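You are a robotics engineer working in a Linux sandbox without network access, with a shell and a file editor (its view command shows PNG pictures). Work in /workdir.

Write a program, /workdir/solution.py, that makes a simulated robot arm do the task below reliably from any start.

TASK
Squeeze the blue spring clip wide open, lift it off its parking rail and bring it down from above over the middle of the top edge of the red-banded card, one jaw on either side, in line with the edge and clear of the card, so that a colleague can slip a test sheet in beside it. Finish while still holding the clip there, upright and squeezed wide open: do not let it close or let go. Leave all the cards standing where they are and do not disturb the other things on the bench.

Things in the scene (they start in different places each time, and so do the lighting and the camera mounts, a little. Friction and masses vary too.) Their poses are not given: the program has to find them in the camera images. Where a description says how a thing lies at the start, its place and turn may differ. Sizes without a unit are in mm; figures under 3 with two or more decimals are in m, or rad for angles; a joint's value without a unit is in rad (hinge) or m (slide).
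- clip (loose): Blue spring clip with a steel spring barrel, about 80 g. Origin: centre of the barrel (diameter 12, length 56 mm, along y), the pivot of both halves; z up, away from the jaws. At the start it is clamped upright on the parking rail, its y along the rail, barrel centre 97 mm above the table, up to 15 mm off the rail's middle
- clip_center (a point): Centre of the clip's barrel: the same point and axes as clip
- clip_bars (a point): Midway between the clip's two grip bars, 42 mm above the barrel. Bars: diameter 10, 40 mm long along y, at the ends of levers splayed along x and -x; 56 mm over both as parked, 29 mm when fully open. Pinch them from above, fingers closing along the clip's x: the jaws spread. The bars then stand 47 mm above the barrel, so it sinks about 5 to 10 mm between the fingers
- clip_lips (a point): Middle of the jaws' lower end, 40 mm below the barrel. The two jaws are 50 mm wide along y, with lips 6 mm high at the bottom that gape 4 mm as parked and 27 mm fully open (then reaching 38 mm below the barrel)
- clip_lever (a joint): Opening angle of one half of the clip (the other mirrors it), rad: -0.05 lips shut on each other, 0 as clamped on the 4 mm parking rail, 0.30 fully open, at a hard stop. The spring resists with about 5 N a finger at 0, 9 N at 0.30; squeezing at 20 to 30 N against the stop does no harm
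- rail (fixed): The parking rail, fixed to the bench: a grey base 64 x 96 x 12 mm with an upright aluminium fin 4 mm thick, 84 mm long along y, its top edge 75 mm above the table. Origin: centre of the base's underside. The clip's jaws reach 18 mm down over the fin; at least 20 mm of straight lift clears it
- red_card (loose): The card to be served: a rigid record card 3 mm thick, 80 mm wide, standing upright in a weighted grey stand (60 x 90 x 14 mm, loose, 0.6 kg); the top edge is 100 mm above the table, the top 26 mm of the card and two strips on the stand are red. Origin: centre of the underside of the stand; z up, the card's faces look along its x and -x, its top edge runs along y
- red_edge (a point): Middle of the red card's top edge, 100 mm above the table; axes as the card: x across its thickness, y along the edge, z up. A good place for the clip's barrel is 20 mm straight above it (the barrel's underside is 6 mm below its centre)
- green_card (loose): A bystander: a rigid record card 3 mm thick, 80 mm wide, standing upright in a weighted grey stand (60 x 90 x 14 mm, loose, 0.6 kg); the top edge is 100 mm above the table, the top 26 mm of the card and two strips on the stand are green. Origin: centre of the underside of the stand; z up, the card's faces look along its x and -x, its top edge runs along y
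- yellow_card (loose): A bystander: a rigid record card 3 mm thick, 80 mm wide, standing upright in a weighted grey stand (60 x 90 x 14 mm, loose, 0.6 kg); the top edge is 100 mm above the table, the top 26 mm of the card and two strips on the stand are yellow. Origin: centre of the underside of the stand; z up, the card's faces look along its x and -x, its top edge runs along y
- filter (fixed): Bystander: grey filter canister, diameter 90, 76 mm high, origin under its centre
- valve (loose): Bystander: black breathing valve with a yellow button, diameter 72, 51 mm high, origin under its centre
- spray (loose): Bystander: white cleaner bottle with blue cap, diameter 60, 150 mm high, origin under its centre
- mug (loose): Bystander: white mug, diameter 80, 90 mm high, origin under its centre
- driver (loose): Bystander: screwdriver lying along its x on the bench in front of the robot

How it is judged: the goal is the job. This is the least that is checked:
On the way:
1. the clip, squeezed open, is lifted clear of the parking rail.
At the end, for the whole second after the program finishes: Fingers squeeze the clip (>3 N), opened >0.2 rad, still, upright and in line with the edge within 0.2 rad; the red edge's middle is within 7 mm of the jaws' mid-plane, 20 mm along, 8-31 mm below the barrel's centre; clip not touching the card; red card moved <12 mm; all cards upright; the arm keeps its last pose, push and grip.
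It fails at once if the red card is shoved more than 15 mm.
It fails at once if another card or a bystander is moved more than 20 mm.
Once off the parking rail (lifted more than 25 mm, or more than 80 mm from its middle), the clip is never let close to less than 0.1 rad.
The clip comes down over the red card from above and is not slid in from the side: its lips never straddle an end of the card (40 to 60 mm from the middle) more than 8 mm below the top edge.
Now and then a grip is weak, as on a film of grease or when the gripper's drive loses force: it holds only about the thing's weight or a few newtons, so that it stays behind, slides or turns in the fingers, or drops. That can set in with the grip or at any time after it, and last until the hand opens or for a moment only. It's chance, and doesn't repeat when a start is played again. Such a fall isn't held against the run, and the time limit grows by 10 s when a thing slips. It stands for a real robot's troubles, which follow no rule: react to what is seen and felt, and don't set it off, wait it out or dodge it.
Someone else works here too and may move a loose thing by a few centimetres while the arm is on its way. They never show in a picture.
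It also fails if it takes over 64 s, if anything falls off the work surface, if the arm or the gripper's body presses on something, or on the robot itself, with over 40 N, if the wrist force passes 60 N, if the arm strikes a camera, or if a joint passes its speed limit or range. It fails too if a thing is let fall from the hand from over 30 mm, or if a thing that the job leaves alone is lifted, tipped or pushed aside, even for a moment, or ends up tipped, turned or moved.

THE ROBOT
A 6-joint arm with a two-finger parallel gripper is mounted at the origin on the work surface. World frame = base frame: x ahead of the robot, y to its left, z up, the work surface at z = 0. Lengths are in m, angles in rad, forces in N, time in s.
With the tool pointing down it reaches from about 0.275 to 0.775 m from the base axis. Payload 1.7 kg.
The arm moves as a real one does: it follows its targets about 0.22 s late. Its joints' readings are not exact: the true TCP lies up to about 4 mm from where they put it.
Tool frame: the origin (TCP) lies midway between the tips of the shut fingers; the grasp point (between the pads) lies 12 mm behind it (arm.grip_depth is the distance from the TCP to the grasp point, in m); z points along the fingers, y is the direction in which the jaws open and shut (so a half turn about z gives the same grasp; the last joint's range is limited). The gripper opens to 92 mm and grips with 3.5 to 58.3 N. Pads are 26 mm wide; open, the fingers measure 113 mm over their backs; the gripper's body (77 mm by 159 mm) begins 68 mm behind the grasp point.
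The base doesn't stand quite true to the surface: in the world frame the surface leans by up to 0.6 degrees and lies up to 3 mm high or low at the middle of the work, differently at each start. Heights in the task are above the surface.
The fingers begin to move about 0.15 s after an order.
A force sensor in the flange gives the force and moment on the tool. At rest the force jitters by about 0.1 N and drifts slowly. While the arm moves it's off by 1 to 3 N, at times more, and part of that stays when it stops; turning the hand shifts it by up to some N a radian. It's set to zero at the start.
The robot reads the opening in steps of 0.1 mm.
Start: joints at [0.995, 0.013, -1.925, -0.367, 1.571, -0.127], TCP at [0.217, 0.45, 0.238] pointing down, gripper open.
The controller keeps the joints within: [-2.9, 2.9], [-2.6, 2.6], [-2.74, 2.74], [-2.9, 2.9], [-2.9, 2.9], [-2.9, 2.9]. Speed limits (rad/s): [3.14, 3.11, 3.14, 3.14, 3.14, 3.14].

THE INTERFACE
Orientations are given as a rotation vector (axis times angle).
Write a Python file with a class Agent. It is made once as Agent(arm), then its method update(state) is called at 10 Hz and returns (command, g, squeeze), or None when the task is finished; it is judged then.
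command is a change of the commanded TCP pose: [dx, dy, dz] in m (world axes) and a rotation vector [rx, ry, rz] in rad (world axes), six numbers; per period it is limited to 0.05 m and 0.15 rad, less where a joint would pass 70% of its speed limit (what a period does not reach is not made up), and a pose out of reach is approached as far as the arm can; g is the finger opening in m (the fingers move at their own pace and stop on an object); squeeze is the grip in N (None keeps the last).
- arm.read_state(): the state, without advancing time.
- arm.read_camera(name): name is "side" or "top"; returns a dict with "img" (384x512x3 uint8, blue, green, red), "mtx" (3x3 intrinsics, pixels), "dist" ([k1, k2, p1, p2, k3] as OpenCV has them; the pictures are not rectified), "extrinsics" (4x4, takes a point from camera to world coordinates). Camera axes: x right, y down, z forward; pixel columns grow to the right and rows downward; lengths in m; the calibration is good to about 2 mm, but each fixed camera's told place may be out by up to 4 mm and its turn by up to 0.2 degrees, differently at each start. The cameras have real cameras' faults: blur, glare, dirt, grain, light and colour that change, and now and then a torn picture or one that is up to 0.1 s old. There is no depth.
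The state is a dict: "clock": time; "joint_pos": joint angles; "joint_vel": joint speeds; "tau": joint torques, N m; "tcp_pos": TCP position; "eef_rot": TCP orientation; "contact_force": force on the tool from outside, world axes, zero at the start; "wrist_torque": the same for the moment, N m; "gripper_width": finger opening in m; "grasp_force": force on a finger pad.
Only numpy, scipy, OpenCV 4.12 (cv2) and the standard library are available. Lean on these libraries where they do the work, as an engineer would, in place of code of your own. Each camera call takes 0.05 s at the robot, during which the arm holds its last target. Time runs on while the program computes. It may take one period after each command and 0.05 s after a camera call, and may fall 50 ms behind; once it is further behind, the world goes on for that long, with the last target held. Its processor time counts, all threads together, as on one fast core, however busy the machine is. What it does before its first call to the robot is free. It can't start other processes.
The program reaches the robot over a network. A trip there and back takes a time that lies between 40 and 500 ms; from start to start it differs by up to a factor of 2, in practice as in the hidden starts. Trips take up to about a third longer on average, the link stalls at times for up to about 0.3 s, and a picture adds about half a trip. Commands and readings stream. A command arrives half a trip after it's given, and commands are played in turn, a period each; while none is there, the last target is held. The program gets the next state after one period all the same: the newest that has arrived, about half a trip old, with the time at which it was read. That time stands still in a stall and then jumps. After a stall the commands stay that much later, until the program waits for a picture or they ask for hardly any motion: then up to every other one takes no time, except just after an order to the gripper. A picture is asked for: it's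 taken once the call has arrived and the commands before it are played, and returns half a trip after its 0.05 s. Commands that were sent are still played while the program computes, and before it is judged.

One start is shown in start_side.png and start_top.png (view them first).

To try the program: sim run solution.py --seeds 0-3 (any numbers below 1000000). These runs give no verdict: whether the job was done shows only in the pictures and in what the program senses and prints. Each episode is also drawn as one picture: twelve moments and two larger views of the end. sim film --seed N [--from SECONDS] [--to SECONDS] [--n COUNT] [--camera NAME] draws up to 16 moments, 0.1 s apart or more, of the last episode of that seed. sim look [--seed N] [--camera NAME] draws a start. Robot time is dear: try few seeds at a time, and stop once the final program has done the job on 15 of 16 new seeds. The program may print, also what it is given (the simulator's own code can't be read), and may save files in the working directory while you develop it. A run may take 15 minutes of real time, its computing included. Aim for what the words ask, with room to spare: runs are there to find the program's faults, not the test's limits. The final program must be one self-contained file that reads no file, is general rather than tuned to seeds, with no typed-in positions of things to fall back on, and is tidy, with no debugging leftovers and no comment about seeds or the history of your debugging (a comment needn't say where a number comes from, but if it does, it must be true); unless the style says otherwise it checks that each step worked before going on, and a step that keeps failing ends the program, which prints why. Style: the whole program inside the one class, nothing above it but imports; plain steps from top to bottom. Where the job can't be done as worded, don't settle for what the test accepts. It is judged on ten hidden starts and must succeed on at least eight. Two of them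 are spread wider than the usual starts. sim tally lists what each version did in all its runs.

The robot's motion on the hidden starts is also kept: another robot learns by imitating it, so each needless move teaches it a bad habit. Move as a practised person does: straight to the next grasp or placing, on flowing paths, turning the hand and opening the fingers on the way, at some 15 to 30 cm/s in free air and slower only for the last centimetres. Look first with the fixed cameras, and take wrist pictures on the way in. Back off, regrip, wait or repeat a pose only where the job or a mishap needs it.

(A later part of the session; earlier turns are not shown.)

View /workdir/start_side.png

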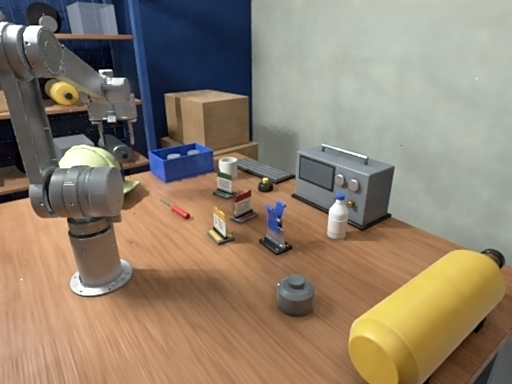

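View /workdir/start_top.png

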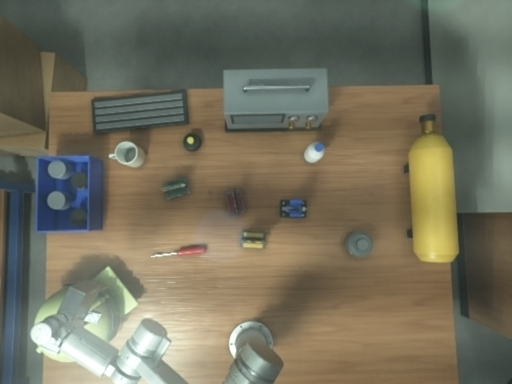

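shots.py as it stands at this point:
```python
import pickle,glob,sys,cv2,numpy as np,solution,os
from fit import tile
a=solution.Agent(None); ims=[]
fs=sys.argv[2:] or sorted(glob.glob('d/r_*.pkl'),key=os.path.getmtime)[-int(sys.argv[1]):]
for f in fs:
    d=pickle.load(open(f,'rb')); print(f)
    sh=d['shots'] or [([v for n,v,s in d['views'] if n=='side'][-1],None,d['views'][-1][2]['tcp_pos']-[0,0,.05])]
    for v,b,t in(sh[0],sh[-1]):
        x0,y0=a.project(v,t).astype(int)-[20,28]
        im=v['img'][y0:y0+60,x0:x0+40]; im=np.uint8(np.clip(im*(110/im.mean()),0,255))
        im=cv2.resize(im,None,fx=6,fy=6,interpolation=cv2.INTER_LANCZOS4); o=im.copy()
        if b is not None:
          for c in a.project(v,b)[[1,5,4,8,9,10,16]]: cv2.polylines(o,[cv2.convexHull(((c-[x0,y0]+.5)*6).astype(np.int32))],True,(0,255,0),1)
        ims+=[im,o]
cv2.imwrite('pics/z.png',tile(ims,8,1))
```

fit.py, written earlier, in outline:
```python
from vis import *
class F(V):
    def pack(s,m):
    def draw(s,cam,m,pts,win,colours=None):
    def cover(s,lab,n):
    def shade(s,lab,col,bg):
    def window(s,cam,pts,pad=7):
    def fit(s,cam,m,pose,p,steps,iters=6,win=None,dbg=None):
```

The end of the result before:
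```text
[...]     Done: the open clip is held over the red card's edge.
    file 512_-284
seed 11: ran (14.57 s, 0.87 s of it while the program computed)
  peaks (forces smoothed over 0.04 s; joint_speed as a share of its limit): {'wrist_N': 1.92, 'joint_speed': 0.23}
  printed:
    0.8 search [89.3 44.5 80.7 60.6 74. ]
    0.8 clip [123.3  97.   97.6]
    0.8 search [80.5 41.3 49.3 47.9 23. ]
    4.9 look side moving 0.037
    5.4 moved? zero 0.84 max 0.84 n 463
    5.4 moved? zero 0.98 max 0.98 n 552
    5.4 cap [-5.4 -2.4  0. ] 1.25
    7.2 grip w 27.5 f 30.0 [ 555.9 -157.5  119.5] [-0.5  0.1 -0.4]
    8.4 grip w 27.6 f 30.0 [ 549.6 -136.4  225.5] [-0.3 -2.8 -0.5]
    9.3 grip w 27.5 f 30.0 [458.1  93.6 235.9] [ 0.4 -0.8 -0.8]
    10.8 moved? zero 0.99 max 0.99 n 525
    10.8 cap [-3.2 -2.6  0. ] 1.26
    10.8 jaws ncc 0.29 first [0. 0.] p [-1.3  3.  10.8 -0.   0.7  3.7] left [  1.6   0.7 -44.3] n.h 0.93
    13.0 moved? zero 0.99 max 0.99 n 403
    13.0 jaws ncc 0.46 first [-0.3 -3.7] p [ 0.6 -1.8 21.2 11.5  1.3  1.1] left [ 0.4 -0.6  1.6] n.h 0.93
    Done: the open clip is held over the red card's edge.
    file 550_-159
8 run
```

```bash
cd /workdir; python shots.py 8 >/dev/null; cp pics/z.png pics/z2.png; sim run dbg.py --seeds 12-23 | grep -v -E "drawn|peaks|printed|search|side moving" | grep -v -E "grip w 2[78].[0-9] f (29|30)"
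```

View /workdir/pics/z2.png

```text
seed 12: ran (13.07 s, 0.82 s of it while the program computed)
    0.7 clip [129.9  97.4 100.5]
    4.8 moved? zero 1.00 max 1.00 n 453
    4.8 moved? zero 0.96 max 0.96 n 732
    4.8 cap [ 0.6 -1.4  0. ] 1.14
    9.4 moved? zero 0.99 max 0.99 n 703
    9.4 cap [ 1.2 -1.2  0. ] 1.24
    9.4 jaws ncc 0.81 first [3.8 3.5] p [ 0.6  2.2 -2.1 -4.   0.2  0.8] left [ -0.9   0.5 -44.1] n.h 0.62
    11.5 moved? zero 0.98 max 0.98 n 485
    11.5 jaws ncc 0.73 first [-0. -0.] p [-0.5 -0.6 -6.1  6.1 -0.3 -1.6] left [ 0.1 -0.3  0.5] n.h 0.62
    Done: the open clip is held over the red card's edge.
    file 526_-63
seed 13: ran (13.76 s, 0.85 s of it while the program computed)
    0.7 clip [135.8  99.7  89.4]
    4.9 moved? zero 1.00 max 1.00 n 523
    4.9 moved? zero 1.00 max 1.00 n 511
    4.9 cap [ 1.6 -0.2  0. ] 1.34
    9.4 look top moving 0.023
    10.2 moved? zero 0.98 max 0.98 n 561
    10.2 cap [1.4 0.  0. ] 1.30
    10.2 jaws ncc 0.80 first [0. 0.] p [-0.2  0.1  7.4 12.5  3.2  1.8] left [ -0.4   0.3 -41.8] n.h 0.84
    12.2 moved? zero 0.97 max 0.97 n 418
    12.2 jaws ncc 0.69 first [ 0. -0.] p [ 0.2 -0.3 -0.6 10.   2.9  1.3] left [ 0.1  0.1 -0. ] n.h 0.84
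    Done: the open clip is held over the red card's edge.
    file 433_-131
seed 14: ran (14.49 s, 0.84 s of it while the program computed)
    0.7 clip [135.2  89.1 102.8]
    5.5 moved? zero 0.99 max 0.99 n 669
    5.5 moved? zero 0.99 max 0.99 n 499
    5.5 cap [-1.   0.8  0. ] 1.49
    10.9 moved? zero 0.99 max 0.99 n 480
    10.9 cap [0. 1. 0.] 1.39
    10.9 jaws ncc 0.80 first [0.1 3.6] p [  0.8   3.1  -5.7 -24.6  -1.4   2.2] left [  1.6   0.5 -45. ] n.h 0.98
    12.9 moved? zero 0.99 max 0.99 n 382
    12.9 jaws ncc 0.63 first [3.8 3.6] p [  0.6  -0.2  -6.  -32.4  -1.4  -0. ] left [ 0.4 -0.1  0.1] n.h 0.98
    Done: the open clip is held over the red card's edge.
    file 551_-285
seed 15: ran (14.48 s, 0.71 s of it while the program computed)
    0.6 clip [135.2  99.1]
    5.3 moved? zero 0.99 max 0.99 n 637
    5.3 moved? zero 1.00 max 1.00 n 558
    5.3 cap [ 0.6 -1.2  0. ] 1.34
    11.0 moved? zero 0.99 max 0.99 n 537
    11.0 cap [ 2.2 -0.4  0. ] 1.35
    11.0 jaws ncc 0.39 first [0. 0.] p [  2.9  -2.3  26.5 -17.8  -2.4   1.6] left [  1.5   2.7 -39.4] n.h 0.92
    12.9 moved? zero 0.99 max 0.99 n 415
    12.9 jaws ncc 0.45 first [ 3.4 -3.9] p [ 0.6 -2.   5.7 -5.3 -5.   4.9] left [0.5 0.2 1.9] n.h 0.92
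    Done: the open clip is held over the red card's edge.
    file 461_-295
seed 16: ran (14.16 s, 0.88 s of it while the program computed)
    0.6 clip [133.3  95.8]
    5.4 moved? zero 0.99 max 0.99 n 759
    5.4 moved? zero 0.98 max 0.98 n 725
    5.4 cap [-3.8 -5.8  0. ] 1.65
    10.6 moved? zero 0.99 max 0.99 n 693
    10.6 cap [-0.4 -5.   0. ] 1.43
    10.6 jaws ncc 0.84 first [0.2 3.6] p [ 0.6  3.4 -8.2 -8.7  0.2 -0.5] left [  0.3   4.2 -45.1] n.h 0.71
    12.6 moved? zero 0.98 max 0.98 n 476
    12.6 jaws ncc 0.73 first [-0.  0.] p [  0.4  -2.2   5.3 -14.   -1.4  -4.1] left [-0.2  0.3  2.3] n.h 0.70
    Done: the open clip is held over the red card's edge.
    file 458_-349
seed 17: ran (14.25 s, 0.89 s of it while the program computed)
    0.5 clip [133.5  95.2]
    5.1 moved? zero 0.98 max 0.98 n 785
    5.1 moved? zero 0.98 max 0.98 n 625
    5.1 cap [-4.2  2.8  0. ] 1.17
    10.8 moved? zero 0.97 max 0.97 n 585
    10.8 cap [-3.8  3.   0. ] 1.80
    10.8 jaws ncc 0.63 first [22.7 -9.5] p [ 1.5 -2.9 13.7  4.9  2.9 -0.2] left [ -0.7   1.4 -38.7] n.h 0.58
    12.7 moved? zero 0.94 max 0.94 n 412
    12.7 jaws ncc 0.66 first [27.5 23.8] p [-0.7 -1.2 27.7  4.   0.4  0.9] left [ 0.2 -0.7  1.2] n.h 0.59
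    Done: the open clip is held over the red card's edge.
    file 396_-309
seed 18: ran (14.68 s, 0.97 s of it while the program computed)
    0.8 clip [133.8  98.2 103.6]
    5.6 moved? zero 0.86 max 0.86 n 451
    5.6 moved? zero 0.91 max 0.91 n 930
    5.6 cap [-1.4  0.   0. ] 1.35
    10.9 moved? zero 0.94 max 0.94 n 880
    10.9 cap [ 1. -1.  0.] 1.41
    10.9 jaws ncc 0.74 first [0.2 3.3] p [  1.3   4.  -12.3   1.    1.4   1. ] left [  1.3   3.6 -45.8] n.h 0.57
    13.1 moved? zero 0.87 max 0.87 n 584
    13.1 jaws ncc 0.76 first [-0.2 -3.3] p [ -0.3  -1.3 -23.4   7.7   0.5  -2.7] left [ 0.  -0.3  1.1] n.h 0.57
    Done: the open clip is held over the red card's edge.
    file 524_-138
seed 19: ran (14.32 s, 0.8 s of it while the program computed)
    0.8 clip [131.6 106.2]
    5.3 moved? zero 0.98 max 0.98 n 488
    5.3 moved? zero 0.88 max 0.88 n 634
    5.3 cap [3.6 1.4 0. ] 1.15
    10.6 moved? zero 0.99 max 0.99 n 592
    10.6 cap [ 3.4 -0.2  0. ] 1.24
    10.6 jaws ncc 0.59 first [3.9 3.9] p [ -1.7   0.6 -10.9  -2.4  -3.3  -0.9] left [  1.3  -0.  -42.2] n.h 0.74
    12.8 moved? zero 0.98 max 0.98 n 413
    12.8 jaws ncc 0.62 first [ 3.9 -0. ] p [ 0.6 -0.9 -8.1 -0.1 -1.6 -1.4] left [-0.2  0.6  0.8] n.h 0.74
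    Done: the open clip is held over the red card's edge.
    file 535_-165
seed 20: ran (18.28 s, 1.23 s of it while the program computed)
    0.5 clip [137.7  97.3  97.1]
    4.8 moved? zero 0.87 max 0.87 n 721
    4.8 moved? zero 0.56 max 0.57 n 131
    The red card has moved: looking again.
    4.8 cap [-2. -5.  0.] 1.39
    10.2 moved? zero -0.06 max 0.44 n 150
    The red card has moved: looking again.
    14.8 moved? zero 0.95 max 0.95 n 395
    14.8 cap [ 1.2 -4.   0. ] 1.46
    14.8 jaws ncc 0.73 first [0. 0.] p [-3.8  1.6 24.7 10.4 -2.3  0.3] left [ -0.1   3.3 -43.4] n.h 0.99
    16.8 moved? zero 0.98 max 0.98 n 329
    16.8 jaws ncc 0.75 first [0. 0.] p [ 0.3  2.7 -8.  -1.5  0.9  0.7] left [ 0.3  0.2 -2.8] n.h 0.99
    Done: the open clip is held over the red card's edge.
    file 370_-256
seed 21: ran (13.65 s, 0.83 s of it while the program computed)
    0.6 clip [123.4  92.6  88.6]
    5.0 moved? zero 0.95 max 0.95 n 497
    5.0 moved? zero 0.98 max 0.98 n 724
    5.0 cap [3.  1.8 0. ] 1.34
    10.1 moved? zero 0.97 max 0.97 n 724
    10.1 cap [5.4 1.8 0. ] 1.24
    10.1 jaws ncc 0.69 first [-3.9  0.2] p [-3.4  2.1 -1.2 -7.5 -2.4 -1.1] left [ -1.4  -1.2 -43.8] n.h 0.17
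    12.1 moved? zero 0.96 max 0.96 n 514
    12.1 jaws ncc 0.67 first [-0.4 -7.8] p [  0.1  -3.  -16.2   8.3   0.5  -3.4] left [0.1 0.1 3. ] n.h 0.17
    Done: the open clip is held over the red card's edge.
    file 570_-167
seed 22: ran (14.13 s, 0.79 s of it while the program computed)
    0.5 clip [129.8  78.8  82.7]
    5.2 moved? zero 0.98 max 0.98 n 618
    5.2 moved? zero 1.00 max 1.00 n 713
    5.2 cap [-1.8 -4.   0. ] 1.45
    10.7 moved? zero 0.99 max 0.99 n 704
    10.7 cap [ 2.  -2.2  0. ] 1.44
    10.7 jaws ncc 0.41 first [23.8  2.2] p [-2.4  0.2 -7.5 -2.5  0.1  1.7] left [ -3.5   0.  -42.3] n.h 0.17
    12.6 moved? zero 0.98 max 0.98 n 493
    12.6 jaws ncc 0.25 first [0. 0.] p [-0.2 -0.1 -6.7  4.8  1.3  1.2] left [-0.  -0.2  0.2] n.h 0.17
    Done: the open clip is held over the red card's edge.
    file 587_-220
seed 23: ran (14.36 s, 0.87 s of it while the program computed)
    0.8 clip [128.7  89.5  95.9]
    5.1 moved? zero 0.98 max 0.98 n 449
    5.1 moved? zero 0.99 max 0.99 n 629
    5.1 cap [-0.4 -4.4  0. ] 1.28
    10.7 moved? zero 0.99 max 0.99 n 615
    10.7 cap [ 2.2 -5.8  0. ] 1.23
    10.7 jaws ncc 0.79 first [0. 0.] p [-2.9  2.3  6.   3.4 -2.3 -1.7] left [ -1.   -0.2 -44. ] n.h 0.51
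    12.8 moved? zero 0.99 max 0.99 n 423
    12.8 jaws ncc 0.75 first [-0.1 -4.1] p [-2.2 -1.1 -6.  -1.4  0.  -3.2] left [ 0.5 -2.2  1.3] n.h 0.51
    Done: the open clip is held over the red card's edge.
    file 500_-114
12 run
```

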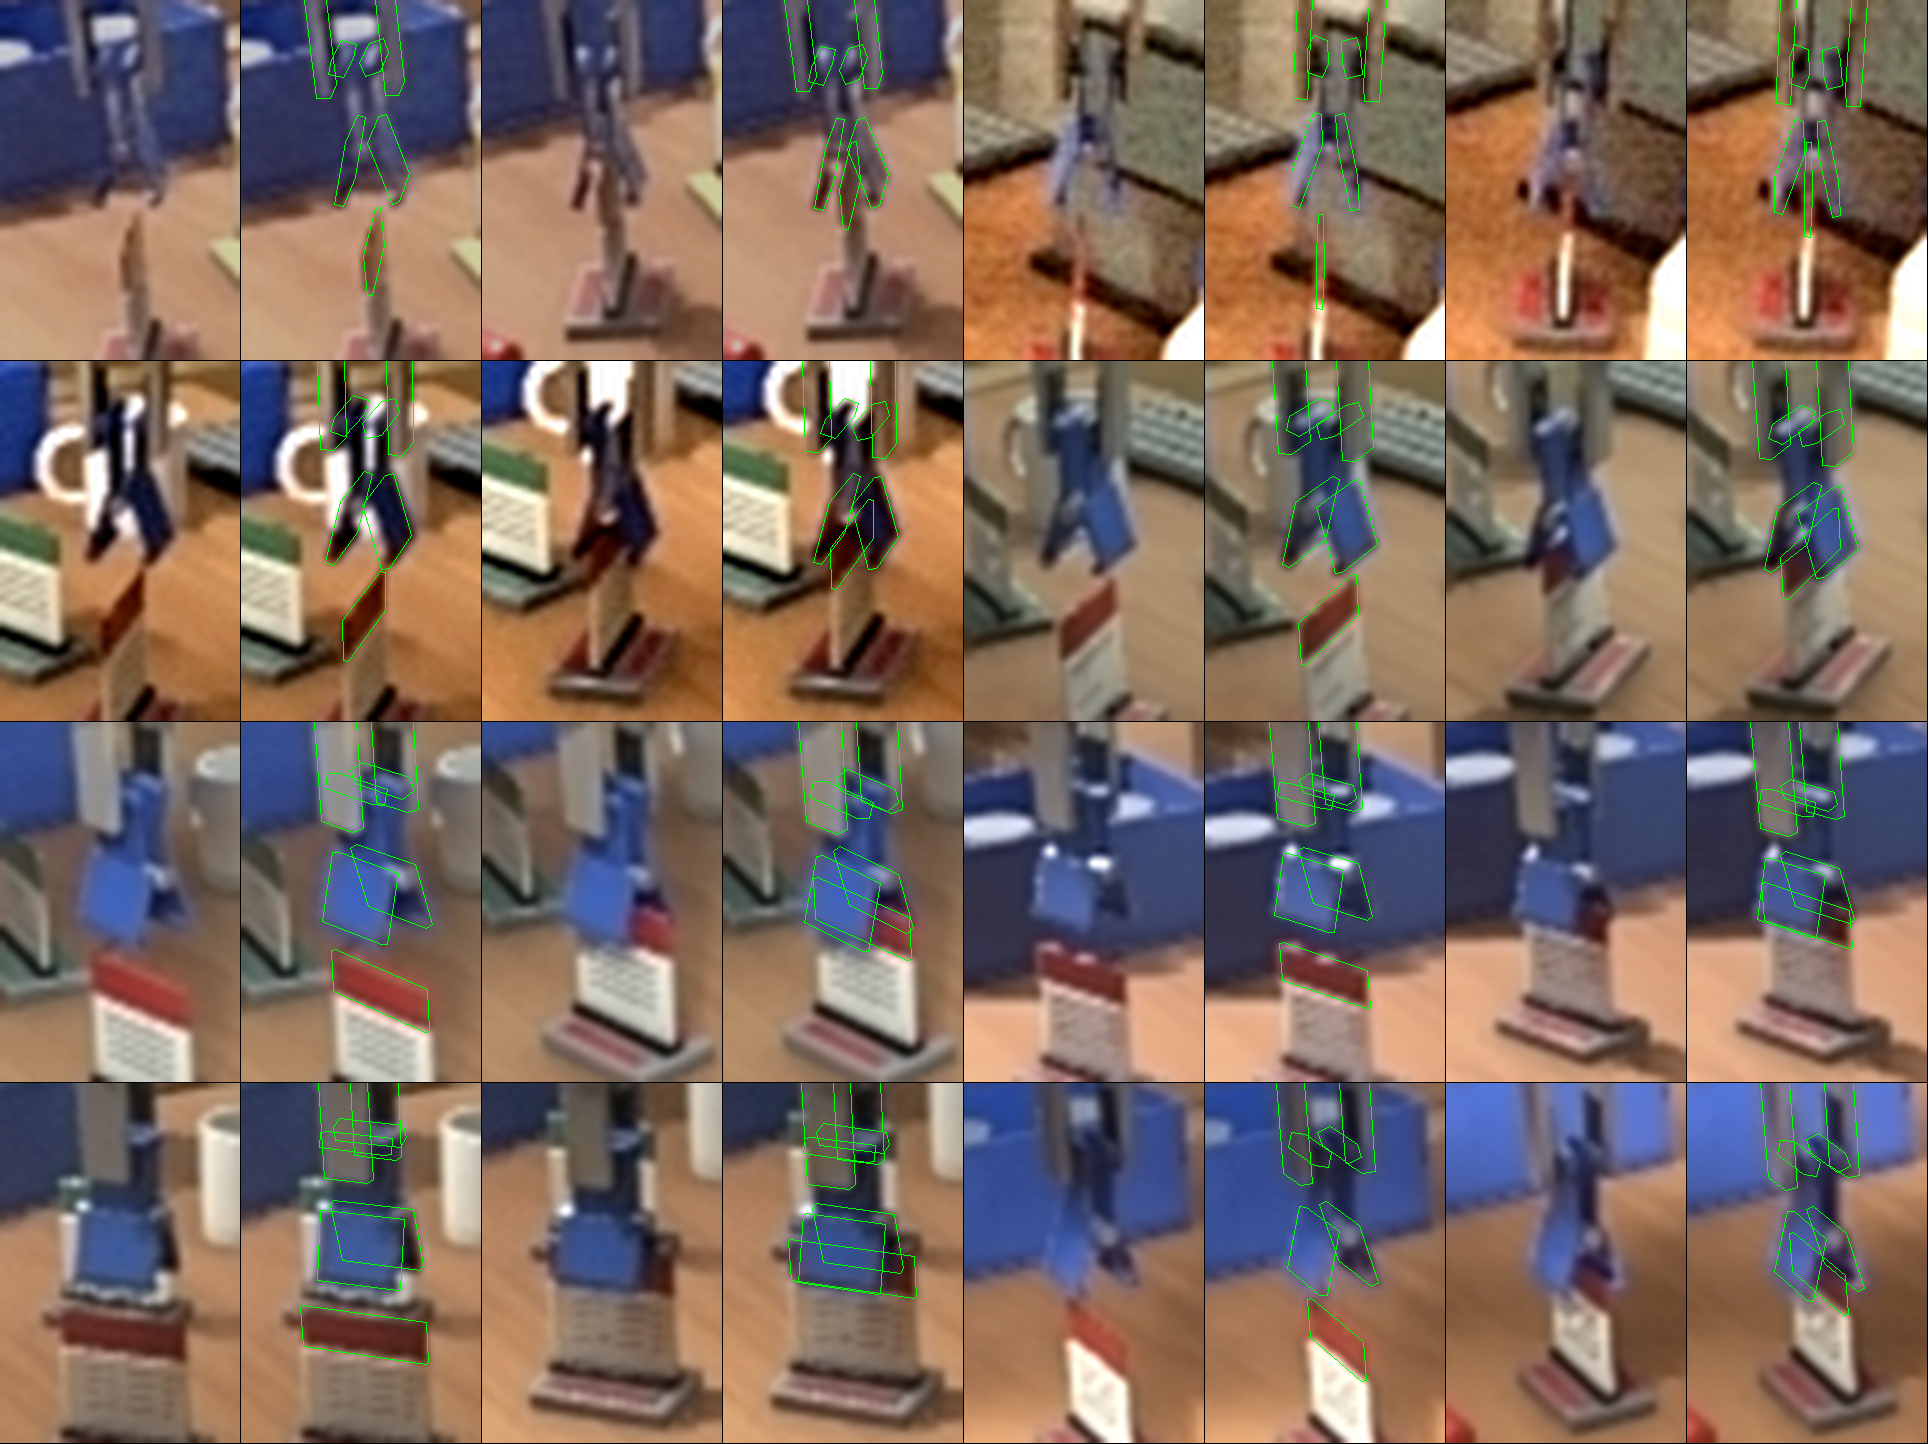

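```bash
cd /workdir; cat > views.py <<'E'
import pickle,sys,cv2,numpy as np
from fit import tile
d=pickle.load(open(sys.argv[1],'rb'))
ims=[v['img'][110:290,170:350] for n,v,s in d['views'] if n=='side']; t=[v['img'][110:290,170:350] for n,v,s in d['views'] if n=='top']
n=max(len(ims),len(t)); cv2.imwrite('pics/z.png',tile(ims+[ims[0]*0]*(n-len(ims))+t,n,1900/181/n))
E
python views.py d/r_370_-256.pkl
```

View /workdir/pics/z.png

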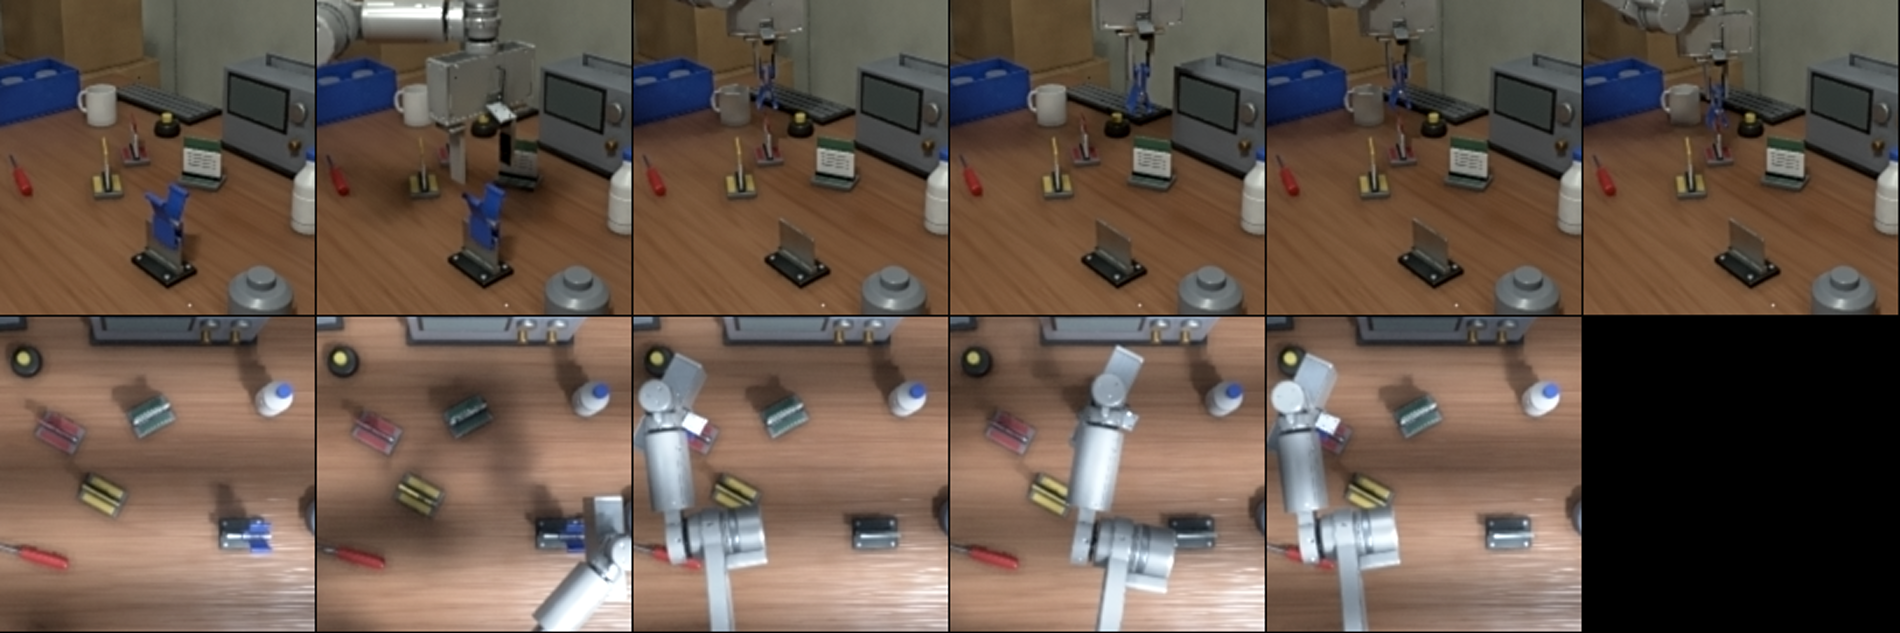

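```bash
cd /workdir; cat > diffs.py <<'E'
import pickle,glob,sys,cv2,numpy as np,os
from fit import tile
ims=[]
for f in sorted(glob.glob('d/r_*.pkl'),key=os.path.getmtime)[-int(sys.argv[1]):]:
    d=pickle.load(open(f,'rb')); t=[v['img'][110:290,90:400].astype(np.float32) for n,v,s in d['views'] if n=='top']
    g=[x.mean(2)/x.mean()*110 for x in(t[0],t[-1])]
    ims.append(np.uint8(np.clip(np.dstack([g[0],g[0],g[1]]),0,255)))
cv2.imwrite('pics/z.png',tile(ims,5,1.25))
E
python diffs.py 25
```

View /workdir/pics/z.png

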